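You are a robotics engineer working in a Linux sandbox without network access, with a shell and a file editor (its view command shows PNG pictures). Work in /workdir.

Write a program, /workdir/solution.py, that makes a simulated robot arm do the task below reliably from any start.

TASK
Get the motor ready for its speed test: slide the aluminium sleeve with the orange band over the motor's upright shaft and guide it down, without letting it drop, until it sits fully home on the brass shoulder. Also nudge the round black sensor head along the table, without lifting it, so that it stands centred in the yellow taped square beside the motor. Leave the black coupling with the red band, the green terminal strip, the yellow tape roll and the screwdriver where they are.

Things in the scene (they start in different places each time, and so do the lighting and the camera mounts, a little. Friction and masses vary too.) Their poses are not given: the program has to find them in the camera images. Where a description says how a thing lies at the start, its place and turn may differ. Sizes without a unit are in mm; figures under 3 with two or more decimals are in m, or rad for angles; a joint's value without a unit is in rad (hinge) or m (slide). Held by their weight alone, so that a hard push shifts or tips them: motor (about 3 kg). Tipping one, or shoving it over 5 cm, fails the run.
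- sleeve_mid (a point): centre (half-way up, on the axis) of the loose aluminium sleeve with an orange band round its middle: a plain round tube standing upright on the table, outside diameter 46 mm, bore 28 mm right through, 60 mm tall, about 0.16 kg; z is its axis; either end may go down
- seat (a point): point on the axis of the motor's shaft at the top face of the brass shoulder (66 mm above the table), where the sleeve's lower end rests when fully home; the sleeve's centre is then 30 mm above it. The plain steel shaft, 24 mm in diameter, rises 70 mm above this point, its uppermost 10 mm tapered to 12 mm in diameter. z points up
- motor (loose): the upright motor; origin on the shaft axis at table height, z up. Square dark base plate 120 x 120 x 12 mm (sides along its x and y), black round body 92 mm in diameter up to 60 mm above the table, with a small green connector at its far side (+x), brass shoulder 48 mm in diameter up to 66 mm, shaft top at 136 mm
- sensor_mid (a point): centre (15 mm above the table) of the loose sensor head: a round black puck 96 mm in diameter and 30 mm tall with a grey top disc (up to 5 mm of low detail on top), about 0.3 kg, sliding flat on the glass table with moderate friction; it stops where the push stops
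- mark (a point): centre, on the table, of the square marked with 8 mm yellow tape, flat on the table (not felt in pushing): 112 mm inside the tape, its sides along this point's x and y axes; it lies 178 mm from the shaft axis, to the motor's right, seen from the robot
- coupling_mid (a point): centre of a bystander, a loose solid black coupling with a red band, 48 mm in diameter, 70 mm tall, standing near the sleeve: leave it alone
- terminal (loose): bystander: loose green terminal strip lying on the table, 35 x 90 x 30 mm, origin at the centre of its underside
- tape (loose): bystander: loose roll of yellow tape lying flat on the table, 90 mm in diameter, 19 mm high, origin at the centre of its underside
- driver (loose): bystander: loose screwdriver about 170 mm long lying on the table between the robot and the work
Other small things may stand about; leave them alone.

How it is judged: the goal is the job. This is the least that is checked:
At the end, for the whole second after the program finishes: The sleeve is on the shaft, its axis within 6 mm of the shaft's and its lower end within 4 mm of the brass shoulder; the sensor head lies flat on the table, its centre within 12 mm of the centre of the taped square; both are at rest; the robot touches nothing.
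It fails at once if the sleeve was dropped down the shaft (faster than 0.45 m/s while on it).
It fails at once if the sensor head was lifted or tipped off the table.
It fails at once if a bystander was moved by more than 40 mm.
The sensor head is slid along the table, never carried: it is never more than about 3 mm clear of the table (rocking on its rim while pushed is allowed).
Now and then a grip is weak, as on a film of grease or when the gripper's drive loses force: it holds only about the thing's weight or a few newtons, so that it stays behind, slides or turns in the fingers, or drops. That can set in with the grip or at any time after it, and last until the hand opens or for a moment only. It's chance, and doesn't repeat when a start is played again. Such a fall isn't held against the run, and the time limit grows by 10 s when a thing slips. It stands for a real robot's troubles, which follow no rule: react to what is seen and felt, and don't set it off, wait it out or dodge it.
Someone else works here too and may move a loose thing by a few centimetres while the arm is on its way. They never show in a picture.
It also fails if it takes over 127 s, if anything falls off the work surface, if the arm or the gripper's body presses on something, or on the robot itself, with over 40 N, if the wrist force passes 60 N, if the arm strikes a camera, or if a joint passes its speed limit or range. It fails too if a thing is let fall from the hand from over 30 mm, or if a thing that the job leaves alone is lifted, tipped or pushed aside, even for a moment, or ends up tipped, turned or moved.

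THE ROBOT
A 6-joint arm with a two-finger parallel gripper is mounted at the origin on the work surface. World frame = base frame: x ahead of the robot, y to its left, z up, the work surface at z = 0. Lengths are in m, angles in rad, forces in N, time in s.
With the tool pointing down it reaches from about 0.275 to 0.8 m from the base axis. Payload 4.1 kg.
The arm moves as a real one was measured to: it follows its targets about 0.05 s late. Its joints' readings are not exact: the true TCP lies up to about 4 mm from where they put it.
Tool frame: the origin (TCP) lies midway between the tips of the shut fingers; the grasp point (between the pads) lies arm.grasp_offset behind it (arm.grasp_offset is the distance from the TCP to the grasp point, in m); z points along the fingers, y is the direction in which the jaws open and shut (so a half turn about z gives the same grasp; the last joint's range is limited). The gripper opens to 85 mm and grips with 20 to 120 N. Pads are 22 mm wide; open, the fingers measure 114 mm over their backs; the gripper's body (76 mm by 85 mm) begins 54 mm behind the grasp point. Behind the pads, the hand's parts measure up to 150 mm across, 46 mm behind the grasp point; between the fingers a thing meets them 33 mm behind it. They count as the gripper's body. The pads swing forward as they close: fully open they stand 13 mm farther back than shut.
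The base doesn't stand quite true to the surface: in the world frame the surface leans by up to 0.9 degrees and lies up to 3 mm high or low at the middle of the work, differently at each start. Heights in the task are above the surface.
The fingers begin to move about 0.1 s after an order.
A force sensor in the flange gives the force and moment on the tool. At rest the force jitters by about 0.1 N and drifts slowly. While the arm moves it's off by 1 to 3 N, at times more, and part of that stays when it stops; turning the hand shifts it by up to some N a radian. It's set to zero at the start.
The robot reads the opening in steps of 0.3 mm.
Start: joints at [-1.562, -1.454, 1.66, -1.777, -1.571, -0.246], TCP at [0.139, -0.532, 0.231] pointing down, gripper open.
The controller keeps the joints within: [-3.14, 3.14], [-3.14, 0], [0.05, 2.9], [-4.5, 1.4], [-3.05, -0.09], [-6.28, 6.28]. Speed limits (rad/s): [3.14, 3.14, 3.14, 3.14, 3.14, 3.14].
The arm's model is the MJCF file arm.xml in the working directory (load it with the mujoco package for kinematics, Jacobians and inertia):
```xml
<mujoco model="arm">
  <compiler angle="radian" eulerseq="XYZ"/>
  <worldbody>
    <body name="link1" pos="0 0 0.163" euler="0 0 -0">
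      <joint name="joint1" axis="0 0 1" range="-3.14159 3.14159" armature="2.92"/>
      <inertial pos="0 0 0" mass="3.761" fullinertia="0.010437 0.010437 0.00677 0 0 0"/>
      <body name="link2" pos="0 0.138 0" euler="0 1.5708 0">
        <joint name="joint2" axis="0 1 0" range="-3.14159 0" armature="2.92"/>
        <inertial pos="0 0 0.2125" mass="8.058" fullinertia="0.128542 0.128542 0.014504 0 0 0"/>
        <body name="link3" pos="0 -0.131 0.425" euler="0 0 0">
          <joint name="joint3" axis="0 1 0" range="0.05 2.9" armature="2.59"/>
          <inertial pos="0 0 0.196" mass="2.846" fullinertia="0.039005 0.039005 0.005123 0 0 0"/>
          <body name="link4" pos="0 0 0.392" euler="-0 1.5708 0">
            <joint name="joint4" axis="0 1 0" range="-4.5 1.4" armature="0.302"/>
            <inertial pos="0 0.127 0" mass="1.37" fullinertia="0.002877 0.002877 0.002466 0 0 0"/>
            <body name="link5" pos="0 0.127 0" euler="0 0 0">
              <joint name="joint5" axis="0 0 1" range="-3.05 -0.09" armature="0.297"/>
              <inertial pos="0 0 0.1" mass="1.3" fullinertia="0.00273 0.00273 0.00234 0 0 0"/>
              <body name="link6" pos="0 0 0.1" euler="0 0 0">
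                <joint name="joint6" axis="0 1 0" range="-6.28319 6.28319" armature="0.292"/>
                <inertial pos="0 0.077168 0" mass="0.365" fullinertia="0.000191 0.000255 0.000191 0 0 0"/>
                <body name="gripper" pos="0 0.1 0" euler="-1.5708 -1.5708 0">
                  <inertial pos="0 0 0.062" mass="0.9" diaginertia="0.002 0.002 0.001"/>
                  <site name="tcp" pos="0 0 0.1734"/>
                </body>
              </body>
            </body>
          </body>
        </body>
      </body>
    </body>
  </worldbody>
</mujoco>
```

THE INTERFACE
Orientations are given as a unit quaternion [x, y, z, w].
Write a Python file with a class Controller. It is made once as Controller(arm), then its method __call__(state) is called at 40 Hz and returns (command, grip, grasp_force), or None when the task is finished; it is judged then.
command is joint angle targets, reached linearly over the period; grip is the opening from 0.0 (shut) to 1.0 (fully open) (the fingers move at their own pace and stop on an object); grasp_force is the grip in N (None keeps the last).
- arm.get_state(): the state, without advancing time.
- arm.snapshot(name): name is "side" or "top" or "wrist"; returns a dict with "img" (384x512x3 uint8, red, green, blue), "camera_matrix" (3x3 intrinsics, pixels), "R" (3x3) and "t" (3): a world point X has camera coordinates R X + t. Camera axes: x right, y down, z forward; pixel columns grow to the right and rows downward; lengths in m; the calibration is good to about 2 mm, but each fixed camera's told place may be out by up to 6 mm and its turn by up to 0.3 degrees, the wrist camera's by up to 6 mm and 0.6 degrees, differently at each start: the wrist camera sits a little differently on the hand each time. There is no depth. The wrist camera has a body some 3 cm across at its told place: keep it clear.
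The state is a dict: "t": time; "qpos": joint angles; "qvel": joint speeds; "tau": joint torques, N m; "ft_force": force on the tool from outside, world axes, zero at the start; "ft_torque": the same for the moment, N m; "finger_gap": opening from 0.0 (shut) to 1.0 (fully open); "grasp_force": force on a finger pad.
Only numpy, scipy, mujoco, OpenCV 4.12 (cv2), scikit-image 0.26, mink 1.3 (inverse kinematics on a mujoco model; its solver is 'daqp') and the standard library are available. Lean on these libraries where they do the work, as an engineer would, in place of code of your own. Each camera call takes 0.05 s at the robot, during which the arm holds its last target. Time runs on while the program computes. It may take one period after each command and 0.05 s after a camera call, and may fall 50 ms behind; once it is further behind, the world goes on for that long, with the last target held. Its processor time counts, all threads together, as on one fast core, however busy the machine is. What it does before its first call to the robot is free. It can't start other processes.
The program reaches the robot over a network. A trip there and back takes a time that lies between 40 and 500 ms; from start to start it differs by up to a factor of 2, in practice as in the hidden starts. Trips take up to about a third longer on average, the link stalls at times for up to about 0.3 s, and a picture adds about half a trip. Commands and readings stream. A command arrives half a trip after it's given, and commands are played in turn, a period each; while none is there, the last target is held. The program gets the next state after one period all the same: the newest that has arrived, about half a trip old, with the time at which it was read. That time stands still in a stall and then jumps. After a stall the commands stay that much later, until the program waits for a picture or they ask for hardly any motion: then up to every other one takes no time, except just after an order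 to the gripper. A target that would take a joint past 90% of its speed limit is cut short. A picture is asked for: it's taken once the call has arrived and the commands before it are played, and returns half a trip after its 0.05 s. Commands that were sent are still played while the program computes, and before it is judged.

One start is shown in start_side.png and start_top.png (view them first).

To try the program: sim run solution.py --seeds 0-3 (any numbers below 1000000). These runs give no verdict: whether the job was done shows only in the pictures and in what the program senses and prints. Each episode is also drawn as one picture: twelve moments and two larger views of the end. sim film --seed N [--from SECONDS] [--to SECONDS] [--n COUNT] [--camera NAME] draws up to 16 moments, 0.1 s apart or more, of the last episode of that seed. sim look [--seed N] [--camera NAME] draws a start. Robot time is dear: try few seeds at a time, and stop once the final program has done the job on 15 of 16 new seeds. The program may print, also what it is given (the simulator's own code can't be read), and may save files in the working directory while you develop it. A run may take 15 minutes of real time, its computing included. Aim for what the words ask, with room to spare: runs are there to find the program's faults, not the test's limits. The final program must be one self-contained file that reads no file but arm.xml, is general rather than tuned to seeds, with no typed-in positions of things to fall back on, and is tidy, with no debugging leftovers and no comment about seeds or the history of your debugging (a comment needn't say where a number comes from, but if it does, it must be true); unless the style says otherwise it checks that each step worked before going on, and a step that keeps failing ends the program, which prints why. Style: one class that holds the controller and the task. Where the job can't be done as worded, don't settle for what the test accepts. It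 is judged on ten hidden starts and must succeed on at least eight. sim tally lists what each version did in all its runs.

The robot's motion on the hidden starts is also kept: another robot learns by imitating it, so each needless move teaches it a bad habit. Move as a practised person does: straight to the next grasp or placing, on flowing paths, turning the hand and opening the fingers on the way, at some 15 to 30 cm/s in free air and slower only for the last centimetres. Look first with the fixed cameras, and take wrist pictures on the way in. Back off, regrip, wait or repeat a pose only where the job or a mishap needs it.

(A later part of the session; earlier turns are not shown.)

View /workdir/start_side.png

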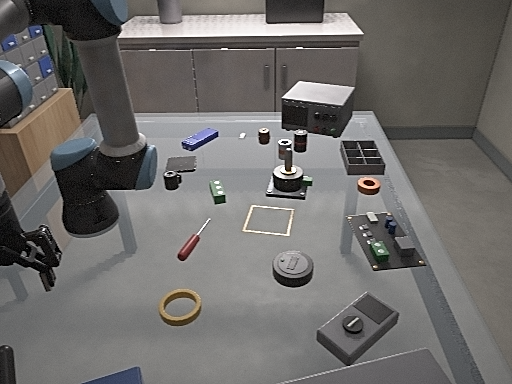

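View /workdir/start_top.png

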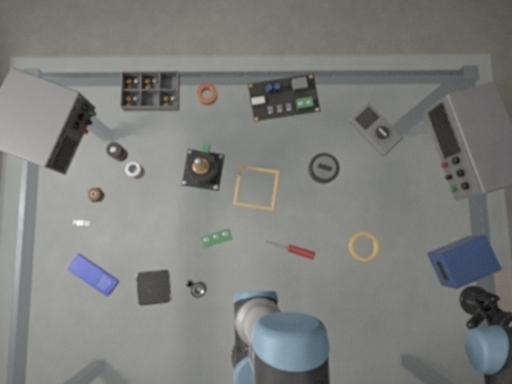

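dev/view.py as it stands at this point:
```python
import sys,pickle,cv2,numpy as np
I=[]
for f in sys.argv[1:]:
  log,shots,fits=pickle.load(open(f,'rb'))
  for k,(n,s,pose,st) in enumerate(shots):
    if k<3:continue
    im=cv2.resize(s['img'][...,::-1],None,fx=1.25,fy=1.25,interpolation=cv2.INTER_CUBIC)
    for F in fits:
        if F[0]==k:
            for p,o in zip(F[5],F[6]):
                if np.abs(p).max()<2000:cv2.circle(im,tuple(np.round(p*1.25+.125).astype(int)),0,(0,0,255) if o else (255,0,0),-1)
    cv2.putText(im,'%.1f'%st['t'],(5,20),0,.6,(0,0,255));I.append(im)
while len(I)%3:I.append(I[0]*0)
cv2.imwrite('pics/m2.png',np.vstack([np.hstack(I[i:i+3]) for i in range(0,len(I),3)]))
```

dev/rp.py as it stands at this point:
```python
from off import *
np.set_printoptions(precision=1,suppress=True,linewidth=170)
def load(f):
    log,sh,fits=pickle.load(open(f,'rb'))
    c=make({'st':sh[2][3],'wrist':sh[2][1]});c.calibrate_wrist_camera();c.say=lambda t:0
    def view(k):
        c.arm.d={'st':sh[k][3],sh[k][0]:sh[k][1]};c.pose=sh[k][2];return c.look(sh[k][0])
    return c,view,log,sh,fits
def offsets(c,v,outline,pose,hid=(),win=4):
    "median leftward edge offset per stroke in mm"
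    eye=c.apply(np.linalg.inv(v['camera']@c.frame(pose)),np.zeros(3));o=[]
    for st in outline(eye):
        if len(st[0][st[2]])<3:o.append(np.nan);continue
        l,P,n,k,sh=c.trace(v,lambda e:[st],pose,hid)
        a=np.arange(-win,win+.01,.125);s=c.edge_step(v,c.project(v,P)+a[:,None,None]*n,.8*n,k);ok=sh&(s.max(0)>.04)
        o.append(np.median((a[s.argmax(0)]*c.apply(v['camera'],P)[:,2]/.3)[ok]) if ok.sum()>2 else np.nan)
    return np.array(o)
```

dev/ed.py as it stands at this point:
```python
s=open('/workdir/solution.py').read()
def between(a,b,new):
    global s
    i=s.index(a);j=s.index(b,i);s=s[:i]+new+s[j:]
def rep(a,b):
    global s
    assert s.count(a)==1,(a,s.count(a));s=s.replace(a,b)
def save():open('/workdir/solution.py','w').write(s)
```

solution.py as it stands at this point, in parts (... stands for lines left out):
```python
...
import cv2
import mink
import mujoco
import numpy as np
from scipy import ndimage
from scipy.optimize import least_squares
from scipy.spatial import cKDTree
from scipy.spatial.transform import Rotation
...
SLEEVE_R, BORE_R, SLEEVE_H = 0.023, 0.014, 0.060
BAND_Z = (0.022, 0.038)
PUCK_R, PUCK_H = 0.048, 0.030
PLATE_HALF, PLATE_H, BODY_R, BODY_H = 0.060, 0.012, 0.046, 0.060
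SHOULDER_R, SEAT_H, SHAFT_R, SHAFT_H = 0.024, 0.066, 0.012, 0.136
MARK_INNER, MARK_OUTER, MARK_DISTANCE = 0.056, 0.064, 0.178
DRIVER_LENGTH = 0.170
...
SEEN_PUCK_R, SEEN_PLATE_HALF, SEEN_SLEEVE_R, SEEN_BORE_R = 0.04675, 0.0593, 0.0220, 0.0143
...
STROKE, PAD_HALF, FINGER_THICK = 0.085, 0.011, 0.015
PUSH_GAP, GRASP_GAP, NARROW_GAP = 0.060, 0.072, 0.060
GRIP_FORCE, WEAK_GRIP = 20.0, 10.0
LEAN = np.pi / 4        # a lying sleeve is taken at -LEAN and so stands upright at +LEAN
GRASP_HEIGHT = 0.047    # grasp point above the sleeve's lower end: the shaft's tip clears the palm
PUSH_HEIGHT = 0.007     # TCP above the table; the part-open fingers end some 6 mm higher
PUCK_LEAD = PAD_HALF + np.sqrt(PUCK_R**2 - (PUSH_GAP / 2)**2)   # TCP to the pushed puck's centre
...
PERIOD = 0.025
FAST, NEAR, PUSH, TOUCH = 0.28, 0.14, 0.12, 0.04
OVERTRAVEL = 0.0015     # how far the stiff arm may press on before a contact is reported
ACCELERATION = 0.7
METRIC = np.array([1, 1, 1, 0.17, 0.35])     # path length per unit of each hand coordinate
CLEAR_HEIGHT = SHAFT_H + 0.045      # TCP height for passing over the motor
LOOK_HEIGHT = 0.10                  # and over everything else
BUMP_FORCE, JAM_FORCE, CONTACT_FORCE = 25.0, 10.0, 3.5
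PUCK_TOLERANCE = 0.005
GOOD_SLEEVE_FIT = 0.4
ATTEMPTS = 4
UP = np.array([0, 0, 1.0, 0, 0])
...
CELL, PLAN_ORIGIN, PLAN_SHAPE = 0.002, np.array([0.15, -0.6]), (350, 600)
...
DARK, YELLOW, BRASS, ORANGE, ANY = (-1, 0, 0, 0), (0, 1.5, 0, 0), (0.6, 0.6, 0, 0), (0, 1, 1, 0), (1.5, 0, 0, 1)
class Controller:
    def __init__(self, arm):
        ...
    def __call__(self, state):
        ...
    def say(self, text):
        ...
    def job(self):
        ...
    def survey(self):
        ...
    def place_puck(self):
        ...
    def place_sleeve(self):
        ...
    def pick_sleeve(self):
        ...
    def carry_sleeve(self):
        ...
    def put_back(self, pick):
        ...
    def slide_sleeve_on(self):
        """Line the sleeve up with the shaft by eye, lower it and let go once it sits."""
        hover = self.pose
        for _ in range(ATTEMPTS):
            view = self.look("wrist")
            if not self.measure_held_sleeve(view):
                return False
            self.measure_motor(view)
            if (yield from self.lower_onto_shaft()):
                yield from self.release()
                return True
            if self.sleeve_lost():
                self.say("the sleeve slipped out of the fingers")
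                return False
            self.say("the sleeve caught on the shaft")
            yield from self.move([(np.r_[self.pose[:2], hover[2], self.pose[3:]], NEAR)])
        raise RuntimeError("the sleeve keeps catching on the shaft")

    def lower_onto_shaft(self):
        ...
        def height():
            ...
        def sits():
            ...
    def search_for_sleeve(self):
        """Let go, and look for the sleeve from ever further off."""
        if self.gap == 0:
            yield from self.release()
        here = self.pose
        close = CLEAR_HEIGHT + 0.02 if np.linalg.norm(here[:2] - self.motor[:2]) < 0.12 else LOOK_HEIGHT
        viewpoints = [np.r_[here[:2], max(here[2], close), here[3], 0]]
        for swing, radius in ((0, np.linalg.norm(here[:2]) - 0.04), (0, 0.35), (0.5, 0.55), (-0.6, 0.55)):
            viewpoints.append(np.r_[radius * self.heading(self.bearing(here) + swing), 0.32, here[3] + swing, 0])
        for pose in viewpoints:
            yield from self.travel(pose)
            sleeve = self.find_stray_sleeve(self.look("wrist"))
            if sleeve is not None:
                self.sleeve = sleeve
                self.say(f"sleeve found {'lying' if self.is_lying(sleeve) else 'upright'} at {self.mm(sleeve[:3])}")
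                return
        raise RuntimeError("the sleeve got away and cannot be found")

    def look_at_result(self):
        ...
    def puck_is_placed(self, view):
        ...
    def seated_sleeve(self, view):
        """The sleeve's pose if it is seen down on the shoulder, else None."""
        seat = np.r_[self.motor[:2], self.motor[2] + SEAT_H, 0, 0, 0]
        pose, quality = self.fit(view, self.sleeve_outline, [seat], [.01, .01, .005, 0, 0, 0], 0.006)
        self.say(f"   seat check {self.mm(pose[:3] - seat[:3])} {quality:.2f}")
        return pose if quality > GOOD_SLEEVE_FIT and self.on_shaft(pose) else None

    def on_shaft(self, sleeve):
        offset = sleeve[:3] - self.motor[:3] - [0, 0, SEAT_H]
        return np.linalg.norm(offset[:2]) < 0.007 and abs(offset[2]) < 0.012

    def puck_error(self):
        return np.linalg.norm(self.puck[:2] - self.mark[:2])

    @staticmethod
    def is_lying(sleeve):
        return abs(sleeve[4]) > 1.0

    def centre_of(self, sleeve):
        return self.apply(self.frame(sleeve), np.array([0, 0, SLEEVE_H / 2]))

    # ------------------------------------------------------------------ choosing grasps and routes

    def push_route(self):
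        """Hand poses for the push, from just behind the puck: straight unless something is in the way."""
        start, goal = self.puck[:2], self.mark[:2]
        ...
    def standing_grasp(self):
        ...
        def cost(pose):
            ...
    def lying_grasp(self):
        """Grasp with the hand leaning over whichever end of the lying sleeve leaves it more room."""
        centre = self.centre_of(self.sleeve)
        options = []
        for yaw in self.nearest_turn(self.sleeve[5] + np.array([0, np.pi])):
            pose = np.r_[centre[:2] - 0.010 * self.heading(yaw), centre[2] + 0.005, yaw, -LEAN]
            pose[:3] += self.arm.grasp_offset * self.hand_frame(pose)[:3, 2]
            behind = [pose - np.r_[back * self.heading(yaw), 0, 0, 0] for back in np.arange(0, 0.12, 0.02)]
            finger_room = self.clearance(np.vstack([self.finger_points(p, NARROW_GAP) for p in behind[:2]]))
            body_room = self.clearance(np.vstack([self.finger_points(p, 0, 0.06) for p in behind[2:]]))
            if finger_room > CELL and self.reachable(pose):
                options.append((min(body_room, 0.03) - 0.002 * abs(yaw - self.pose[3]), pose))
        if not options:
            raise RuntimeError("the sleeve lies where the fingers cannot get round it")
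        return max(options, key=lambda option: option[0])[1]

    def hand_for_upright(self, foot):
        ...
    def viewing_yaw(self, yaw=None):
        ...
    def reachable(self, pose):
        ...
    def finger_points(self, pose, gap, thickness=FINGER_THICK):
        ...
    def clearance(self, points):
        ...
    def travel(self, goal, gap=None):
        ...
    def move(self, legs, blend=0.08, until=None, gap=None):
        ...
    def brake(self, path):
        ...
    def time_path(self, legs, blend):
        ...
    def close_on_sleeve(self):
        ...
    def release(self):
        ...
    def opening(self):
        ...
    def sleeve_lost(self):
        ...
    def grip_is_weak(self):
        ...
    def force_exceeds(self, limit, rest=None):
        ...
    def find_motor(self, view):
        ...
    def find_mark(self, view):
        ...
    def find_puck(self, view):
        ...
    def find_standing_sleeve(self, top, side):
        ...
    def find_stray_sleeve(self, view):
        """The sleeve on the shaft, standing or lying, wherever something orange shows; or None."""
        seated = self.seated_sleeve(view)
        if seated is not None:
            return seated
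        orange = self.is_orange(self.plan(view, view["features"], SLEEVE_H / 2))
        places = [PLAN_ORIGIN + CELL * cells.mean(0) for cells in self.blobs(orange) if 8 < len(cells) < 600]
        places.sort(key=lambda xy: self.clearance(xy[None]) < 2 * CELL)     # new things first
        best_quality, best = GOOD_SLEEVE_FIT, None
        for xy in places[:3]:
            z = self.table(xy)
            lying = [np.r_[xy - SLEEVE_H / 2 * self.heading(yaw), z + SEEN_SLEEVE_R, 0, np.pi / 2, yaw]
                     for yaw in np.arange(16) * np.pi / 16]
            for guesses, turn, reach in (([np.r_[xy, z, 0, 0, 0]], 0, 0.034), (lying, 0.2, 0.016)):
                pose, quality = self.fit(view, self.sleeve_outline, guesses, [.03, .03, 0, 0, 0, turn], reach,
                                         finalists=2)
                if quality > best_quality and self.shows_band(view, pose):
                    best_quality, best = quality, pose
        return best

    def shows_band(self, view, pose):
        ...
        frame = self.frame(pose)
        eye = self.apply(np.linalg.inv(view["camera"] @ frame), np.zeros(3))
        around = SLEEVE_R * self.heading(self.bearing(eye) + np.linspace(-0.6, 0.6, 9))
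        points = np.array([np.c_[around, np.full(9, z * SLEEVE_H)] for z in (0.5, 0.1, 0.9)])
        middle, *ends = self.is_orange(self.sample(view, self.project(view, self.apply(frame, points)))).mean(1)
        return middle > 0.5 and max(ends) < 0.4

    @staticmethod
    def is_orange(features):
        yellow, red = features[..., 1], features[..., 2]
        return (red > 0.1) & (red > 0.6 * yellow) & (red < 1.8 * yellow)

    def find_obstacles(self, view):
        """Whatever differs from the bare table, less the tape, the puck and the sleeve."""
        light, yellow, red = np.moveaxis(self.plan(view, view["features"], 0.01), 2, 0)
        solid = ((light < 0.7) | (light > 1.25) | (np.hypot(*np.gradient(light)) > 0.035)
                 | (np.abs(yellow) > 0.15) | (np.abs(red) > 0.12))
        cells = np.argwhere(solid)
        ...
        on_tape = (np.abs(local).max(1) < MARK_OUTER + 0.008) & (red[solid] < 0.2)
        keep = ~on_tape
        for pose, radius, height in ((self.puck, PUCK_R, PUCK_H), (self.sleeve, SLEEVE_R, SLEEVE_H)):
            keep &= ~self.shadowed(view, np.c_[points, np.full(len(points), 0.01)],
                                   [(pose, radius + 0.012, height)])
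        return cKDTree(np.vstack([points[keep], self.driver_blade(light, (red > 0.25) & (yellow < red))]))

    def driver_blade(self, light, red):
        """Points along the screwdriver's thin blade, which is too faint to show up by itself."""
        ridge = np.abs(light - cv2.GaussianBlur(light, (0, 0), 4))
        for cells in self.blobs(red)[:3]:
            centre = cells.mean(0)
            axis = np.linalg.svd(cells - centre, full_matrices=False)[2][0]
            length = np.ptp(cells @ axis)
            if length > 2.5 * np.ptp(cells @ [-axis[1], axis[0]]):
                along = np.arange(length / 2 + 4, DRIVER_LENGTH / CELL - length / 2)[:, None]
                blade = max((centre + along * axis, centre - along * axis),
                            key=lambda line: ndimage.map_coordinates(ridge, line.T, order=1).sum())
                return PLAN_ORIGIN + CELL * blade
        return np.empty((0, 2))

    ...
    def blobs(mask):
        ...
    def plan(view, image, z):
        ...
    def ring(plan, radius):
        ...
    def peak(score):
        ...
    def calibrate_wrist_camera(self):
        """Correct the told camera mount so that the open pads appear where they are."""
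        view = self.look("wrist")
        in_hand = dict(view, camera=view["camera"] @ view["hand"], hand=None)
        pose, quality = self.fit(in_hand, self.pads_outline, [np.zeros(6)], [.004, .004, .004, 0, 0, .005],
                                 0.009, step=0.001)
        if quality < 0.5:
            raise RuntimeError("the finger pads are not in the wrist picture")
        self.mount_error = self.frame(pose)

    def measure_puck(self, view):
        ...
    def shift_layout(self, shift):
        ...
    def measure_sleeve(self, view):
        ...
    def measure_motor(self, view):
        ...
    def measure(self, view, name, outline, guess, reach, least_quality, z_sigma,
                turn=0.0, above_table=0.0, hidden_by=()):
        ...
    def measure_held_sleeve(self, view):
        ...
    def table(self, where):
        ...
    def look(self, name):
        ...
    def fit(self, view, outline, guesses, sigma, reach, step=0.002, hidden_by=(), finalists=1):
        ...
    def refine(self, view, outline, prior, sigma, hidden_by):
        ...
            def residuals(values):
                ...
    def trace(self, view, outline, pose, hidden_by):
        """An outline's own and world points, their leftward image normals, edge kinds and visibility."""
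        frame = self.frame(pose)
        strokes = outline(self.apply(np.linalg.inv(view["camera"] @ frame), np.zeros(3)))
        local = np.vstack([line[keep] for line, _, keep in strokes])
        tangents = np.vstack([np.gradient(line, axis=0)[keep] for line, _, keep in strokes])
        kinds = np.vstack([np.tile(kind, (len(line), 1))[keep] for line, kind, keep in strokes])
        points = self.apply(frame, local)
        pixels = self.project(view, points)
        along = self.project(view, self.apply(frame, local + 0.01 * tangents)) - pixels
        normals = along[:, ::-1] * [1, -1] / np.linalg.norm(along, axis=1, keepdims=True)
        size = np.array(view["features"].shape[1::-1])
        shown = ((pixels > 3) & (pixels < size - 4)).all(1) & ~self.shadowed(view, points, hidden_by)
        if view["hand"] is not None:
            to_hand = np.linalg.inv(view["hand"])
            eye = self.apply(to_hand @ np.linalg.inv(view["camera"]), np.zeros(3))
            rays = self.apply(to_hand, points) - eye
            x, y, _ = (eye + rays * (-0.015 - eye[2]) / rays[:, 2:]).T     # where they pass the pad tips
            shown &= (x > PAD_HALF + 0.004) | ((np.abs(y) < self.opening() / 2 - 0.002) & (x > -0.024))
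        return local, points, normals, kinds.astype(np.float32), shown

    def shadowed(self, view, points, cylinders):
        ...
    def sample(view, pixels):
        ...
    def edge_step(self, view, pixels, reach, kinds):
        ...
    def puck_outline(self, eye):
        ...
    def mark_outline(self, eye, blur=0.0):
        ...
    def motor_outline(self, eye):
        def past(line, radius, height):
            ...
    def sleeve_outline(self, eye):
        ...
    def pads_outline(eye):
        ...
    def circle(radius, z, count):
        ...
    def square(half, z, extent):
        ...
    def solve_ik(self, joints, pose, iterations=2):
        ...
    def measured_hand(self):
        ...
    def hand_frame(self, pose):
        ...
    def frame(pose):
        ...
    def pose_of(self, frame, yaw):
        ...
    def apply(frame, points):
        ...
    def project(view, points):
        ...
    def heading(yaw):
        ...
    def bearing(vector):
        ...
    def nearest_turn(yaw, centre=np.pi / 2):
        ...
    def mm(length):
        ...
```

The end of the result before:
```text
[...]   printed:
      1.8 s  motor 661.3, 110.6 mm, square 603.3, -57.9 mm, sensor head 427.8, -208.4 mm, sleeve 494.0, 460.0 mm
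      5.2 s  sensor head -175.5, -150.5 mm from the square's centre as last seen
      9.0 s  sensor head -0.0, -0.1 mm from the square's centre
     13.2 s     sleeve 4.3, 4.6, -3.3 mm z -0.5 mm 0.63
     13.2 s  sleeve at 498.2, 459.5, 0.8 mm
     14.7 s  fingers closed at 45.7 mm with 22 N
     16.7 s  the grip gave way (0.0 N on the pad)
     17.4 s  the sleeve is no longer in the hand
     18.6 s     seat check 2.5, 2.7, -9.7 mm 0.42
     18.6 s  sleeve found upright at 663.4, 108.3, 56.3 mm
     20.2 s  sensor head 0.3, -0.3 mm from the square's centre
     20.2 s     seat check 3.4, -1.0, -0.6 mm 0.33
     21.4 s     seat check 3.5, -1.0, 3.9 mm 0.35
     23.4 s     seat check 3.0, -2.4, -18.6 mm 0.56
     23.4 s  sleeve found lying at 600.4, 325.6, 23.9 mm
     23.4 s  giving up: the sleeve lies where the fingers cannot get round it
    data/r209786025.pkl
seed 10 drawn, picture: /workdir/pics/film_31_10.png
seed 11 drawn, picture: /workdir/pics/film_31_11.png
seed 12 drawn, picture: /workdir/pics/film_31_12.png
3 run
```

```bash
cd /workdir; python dev/view.py data/r209786025.pkl; cat > dev/t2.py <<'E'
from rp import *
np.set_printoptions(precision=2)
for f in sorted(glob.glob('data/r*.pkl')):
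    c,view,log,sh,fits=load(f);v=view(5);pose=[F for F in fits if F[0]==5][-1][3]
    frame=c.frame(pose);eye=c.apply(np.linalg.inv(v['camera']@frame),np.zeros(3))
    around=.023*c.heading(c.bearing(eye)+np.linspace(-.6,.6,9))
    P=np.array([np.c_[around,np.full(9,z*.06)] for z in(.5,.1,.9)]);F=c.sample(v,c.project(v,c.apply(frame,P)))
    print(f,np.median(F,1)[:,1:].ravel(),c.shows_band(v,pose),[len(b) for b in c.blobs(c.is_orange(c.plan(v,v['features'],.03)))][:6])
E
python dev/t2.py
```

View /workdir/pics/m2.png

```text
data/r202599550.pkl [0.1  0.12 0.01 0.02 0.02 0.03] True [22]
data/r202957412.pkl [0.28 0.32 0.03 0.05 0.01 0.03] True [68, 11, 1, 1, 1, 1]
data/r202962421.pkl [0.1  0.12 0.01 0.02 0.02 0.04] True [22]
data/r202971934.pkl [0.27 0.32 0.03 0.03 0.02 0.01] True [63, 1]
data/r206277435.pkl [0.15 0.18 0.01 0.01 0.01 0.02] True [2359, 65, 8]
data/r206317380.pkl [0.07 0.1  0.02 0.03 0.02 0.05] True [344, 22, 2]
data/r206328480.pkl [0.08 0.09 0.02 0.02 0.03 0.03] False [318, 10, 4, 3, 3, 2]
data/r206450615.pkl [0.19 0.24 0.02 0.02 0.02 0.03] True [1232, 48]
data/r206499863.pkl [0.08 0.12 0.01 0.03 0.01 0.03] True [360, 18, 1]
data/r206557704.pkl [ 0.07  0.07  0.01  0.    0.01 -0.  ] False [12, 12]
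data/r207187656.pkl [0.07 0.1  0.01 0.02 0.   0.03] True [348, 6, 5, 2, 1]
data/r207232911.pkl [0.08 0.09 0.01 0.02 0.03 0.03] False [211, 6, 6, 5, 2, 2]
data/r209786025.pkl [0.2  0.22 0.02 0.02 0.06 0.05] True [49, 10, 2, 2, 1, 1]
data/r210063829.pkl [0.08 0.11 0.01 0.02 0.01 0.02] True [360, 5, 4, 1]
data/r210068998.pkl [0.13 0.17 0.01 0.02 0.02 0.03] True [359, 268, 47, 1]
```

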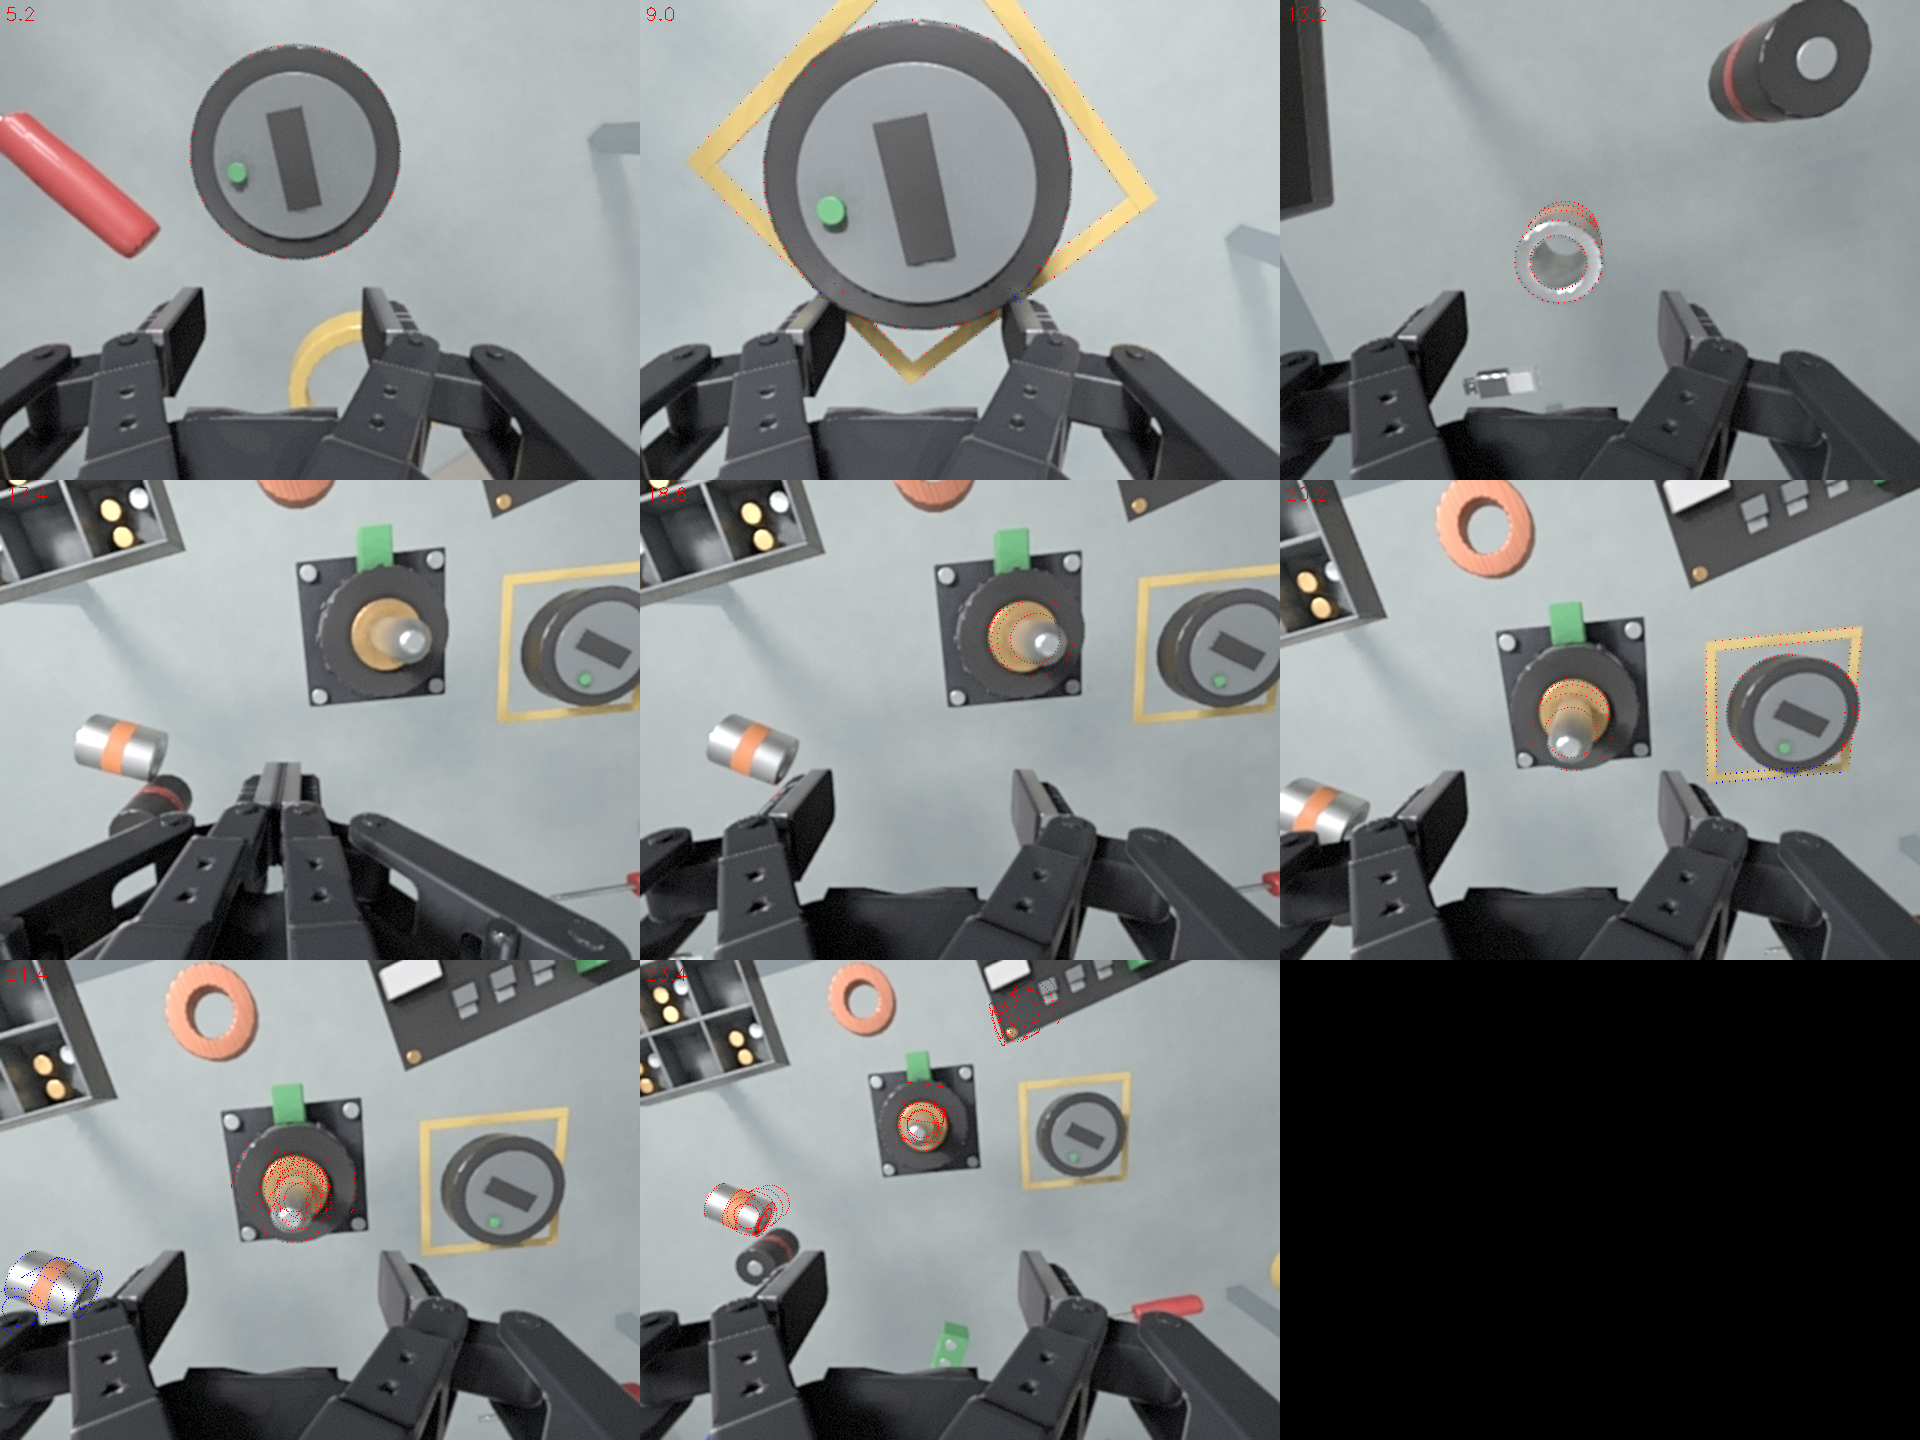

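```bash
cd /workdir/dev; python - <<'E'
from ed import *
rep('''        yellow, red = features[..., 1], features[..., 2]
        return (red > 0.1) & (red > 0.6 * yellow) & (red < 1.8 * yellow)''','''        light, yellow, red = np.moveaxis(features, -1, 0)
        return (light > 0.3) & (red > 0.06) & (red > 0.6 * yellow) & (red < 2.0 * yellow)''')
rep("places[:3]","places[:4]")
rep('''        pose, quality = self.fit(view, self.sleeve_outline, [seat], [.01, .01, .005, 0, 0, 0], 0.006)
''','''        shoulder = self.project(view, seat[:3] + self.circle((SHAFT_R + SHOULDER_R) / 2, 0, 36))
        self.say(f"   brass {np.mean(self.sample(view, shoulder[None])[..., 1] > 0.15):.2f}")
        if np.mean(self.sample(view, shoulder[None])[..., 1] > 0.15) > 0.45:
            return None     # the brass is bare
        pose, quality = self.fit(view, self.sleeve_outline, [seat], [.01, .01, .005, 0, 0, 0], 0.006)
''')
rep("centre[:2] - 0.010 * self.heading(yaw)","centre[:2] - (GRASP_HEIGHT - SLEEVE_H / 2) * self.heading(yaw)")
rep('''            sleeve = self.find_stray_sleeve(self.look("wrist"))
            if sleeve is not None:
                self.sleeve = sleeve
''','''            view = self.look("wrist")
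            sleeve = self.find_stray_sleeve(view)
            if sleeve is not None:
                self.sleeve = sleeve
                self.trim_obstacles(view)
''')
rep('''    def driver_blade(''','''    def trim_obstacles(self, view):
        """Drop the obstacle points round the sleeve that a closer picture shows to be bare table."""
        points = self.obstacles.data
        pixels = self.project(view, np.c_[points, np.full(len(points), self.table(self.sleeve))])
        near = np.flatnonzero(np.linalg.norm(points - self.sleeve[:2], axis=1) < 0.1)
        if len(near):
            light, yellow, red = self.sample(view, pixels[None, near])[0].T
            bare = (np.abs(light - 1) < 0.15) & (np.abs(yellow) + np.abs(red) < 0.08)
            self.obstacles = cKDTree(np.delete(points, near[bare & self.in_picture(view, pixels[near])], axis=0))

    def driver_blade(''')
rep('''        size = np.array(view["features"].shape[1::-1])
        shown = ((pixels > 3) & (pixels < size - 4)).all(1) &''','''        shown = self.in_picture(view, pixels) &''')
rep('''    @staticmethod
    def sample(''','''    @staticmethod
    def in_picture(view, pixels):
        return ((pixels > 3) & (pixels < np.array(view["features"].shape[1::-1]) - 4)).all(1)

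    @staticmethod
    def sample(''')
save()
E
cd ..; cat > dev/t.py <<'E'
from rp import *
for f in sorted(glob.glob('data/r*.pkl')):
    c,view,log,sh,fits=load(f)
    c.arm.d={'st':sh[2][3],'wrist':sh[2][1],'top':sh[0][1],'side':sh[1][1]};c.mount_error=np.eye(4);c.survey();c.measure_puck(view(3));o=[]
    for k in range(5,len(sh)):
        v=view(k);B=[];c.say=lambda t:B.append(t[-4:]) if 'brass' in t else 0
        if c.state['grasp_force']>1:continue
        r=c.find_stray_sleeve(v);o.append((B[0],None if r is None else tuple(int(x) for x in r[[0,1,2,4]]*1e3)))
        if r is not None and r[4]>1:
            c.sleeve=r;ob=c.obstacles;c.trim_obstacles(v)
            try:g=c.lying_grasp();o.append(round(c.clearance(c.finger_points(g,.06))*1e3))
            except RuntimeError:o.append('blocked')
            c.obstacles=ob
    print(o)
E
python dev/t.py
```

```text
[('0.00', (507, 388, 1, 0))]
[('1.00', (501, 252, 0, 0)), ('0.00', (592, 103, 67, 0))]
[('0.00', (507, 388, 1, 0)), ('0.08', (549, 148, 71, 0))]
[('0.00', (353, 380, 0, 0)), ('0.11', (588, 183, 65, 0))]
[('0.00', (614, 345, 0, 0)), ('0.08', (570, 73, 66, 0))]
[('0.00', (391, 382, 1, 0)), ('0.14', (612, 81, 69, 0))]
[('0.00', (519, 349, 1, 0)), ('0.00', (570, 142, 68, 0))]
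[('0.14', (628, 247, -1, 0)), ('0.22', (628, 246, -1, 0)), ('0.17', (628, 246, -1, 0)), ('0.14', (543, 134, 68, 0))]
[('0.00', (483, 376, 0, 0)), ('0.00', (527, 68, 70, 0))]
[('0.56', (607, 342, 0, 0)), ('0.14', (496, 107, 66, 0))]
[('0.00', (483, 376, 0, 0)), ('0.00', (351, 301, 21, 1570)), 72, ('0.00', (356, 302, 21, 1570)), 'blocked', ('0.14', (529, 69, 76, 0))]
[('0.00', (519, 349, 1, 0)), ('0.00', (495, 368, 23, 1570)), 54, ('0.00', (495, 368, 23, 1570)), 57, ('0.03', None)]
[('0.00', None), ('0.69', (604, 313, 24, 1570)), 'blocked', ('0.69', (601, 324, 23, 1570)), 'blocked', ('0.72', None), ('0.72', None), ('0.78', (600, 325, 23, 1570)), 'blocked']
[('0.00', (399, 441, 0, 0)), ('0.72', None), ('0.75', None), ('0.75', None), ('0.75', None), ('0.78', (380, 111, 22, 1570)), 44, ('0.19', (381, 111, 22, 1570)), 'blocked', ('0.31', (557, 31, 67, 0))]
[('0.00', (549, 290, 0, 0)), ('0.72', None), ('0.72', (495, 238, 22, 1570)), 75, ('0.00', (498, 242, 22, 1570)), 'blocked', ('0.00', (498, 242, 22, 1570)), 'blocked', ('0.00', (498, 242, 22, 1570)), 'blocked', ('0.00', (490, 45, 63, 0))]
```

```bash
cd /workdir; sed -i 's/v=view(k);B=\[\]/v=view(k);c.joints.update(c.state["qpos"]);B=[]/' dev/t.py; python dev/t.py | tail -5; cat > dev/t2.py <<'E'
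from rp import *
c,view,log,sh,fits=load('data/r209786025.pkl')
c.arm.d={'st':sh[2][3],'wrist':sh[2][1],'top':sh[0][1],'side':sh[1][1]};c.mount_error=np.eye(4);c.survey();c.measure_puck(view(3))
of=c.fit
def fit(*a,**k):
    r=of(*a,**k);print(a[2][0][:3]*1e3,r[0]*1e3,round(r[1],2),c.shows_band(a[0],r[0]));return r
c.fit=fit;c.find_stray_sleeve(view(5))
v=view(10);c.joints.update(c.state['qpos']);c.sleeve=c.find_stray_sleeve(v);c.trim_obstacles(v)
oc=c.clearance
def cl(p):r=oc(p);print('clear',r);return r
c.clearance=cl;orr=c.reachable
def re(p):r=orr(p);print('reach',p,r);return r
c.reachable=re;c.lying_grasp()
E
python dev/t2.py
```

```text
[('0.00', (483, 376, 0, 0)), ('0.00', (351, 301, 21, 1570)), 72, ('0.00', (356, 302, 21, 1570)), 73, ('0.14', (529, 69, 76, 0))]
[('0.00', (519, 349, 1, 0)), ('0.00', (495, 368, 23, 1570)), 54, ('0.00', (495, 368, 23, 1570)), 57, ('0.03', None)]
[('0.00', None), ('0.69', (604, 313, 24, 1570)), 'blocked', ('0.69', (601, 324, 23, 1570)), 'blocked', ('0.72', None), ('0.72', None), ('0.78', (600, 325, 23, 1570)), 'blocked']
[('0.00', (399, 441, 0, 0)), ('0.72', None), ('0.75', None), ('0.75', None), ('0.75', None), ('0.78', (380, 111, 22, 1570)), 44, ('0.19', (381, 111, 22, 1570)), 46, ('0.31', (557, 31, 67, 0))]
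[('0.00', (549, 290, 0, 0)), ('0.72', None), ('0.72', (495, 238, 22, 1570)), 75, ('0.00', (498, 242, 22, 1570)), 69, ('0.00', (498, 242, 22, 1570)), 69, ('0.00', (498, 242, 22, 1570)), 69, ('0.00', (490, 45, 63, 0))]
[660.9 105.6  66. ] [662.9 109.6  66.    0.    0.    0. ] 0.0 False
[515.8 454.9   1.8] [498.4 459.4   1.8   0.    0.    0. ] 0.65 False
[485.8 454.9  23.8] [ 483.8  455.7   23.8    0.  1570.8  540.8] 0.13 False
[565.3 346.7   2.1] [561.5 330.9   2.1   0.    0.    0. ] 0.25 True
[535.3 346.7  24.1] [ 591.   308.2   24.1    0.  1570.8 2345.3] 0.14 False
[622.8 351.8   2. ] [616.2 321.1   2.    0.    0.    0. ] 0.18 False
[592.8 351.8  24. ] [ 600.3  325.6   24.     0.  1570.8  911.7] 0.68 True
[662.3 109.3   2.7] [664.8 107.8   2.7   0.    0.    0. ] 0.4 False
[632.3 109.3  24.7] [ 698.6   83.    24.7    0.  1570.8 2501.2] 0.32 True
[564.5 313.4   2.2] [558.5 331.6   2.2   0.    0.    0. ] 0.14 True
[534.5 313.4  24.2] [ 529.2  298.2   24.2    0.  1570.8  785.4] 0.0 False
[731.1  -7.5   2.8] [745.  -22.8   2.8   0.    0.    0. ] 0.2 True
[701.1  -7.5  24.8] [ 750.7  -54.3   24.8    0.  1570.8 1697.1] 0.22 False
clear 0.00032175804272474497
clear 0.00019483376100991684
clear 0.0022519861440478627
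clear 0.005073386196869127
reach [ 0.6  0.4  0.   4.1 -0.8] False
Traceback (most recent call last):
  File "/workdir/dev/t2.py", line 13, in <module>
    c.reachable=re;c.lying_grasp()
                   ~~~~~~~~~~~~~^^
  File "/workdir/solution.py", line 389, in lying_grasp
    raise RuntimeError("the sleeve lies where the fingers cannot get round it")
RuntimeError: the sleeve lies where the fingers cannot get round it
```

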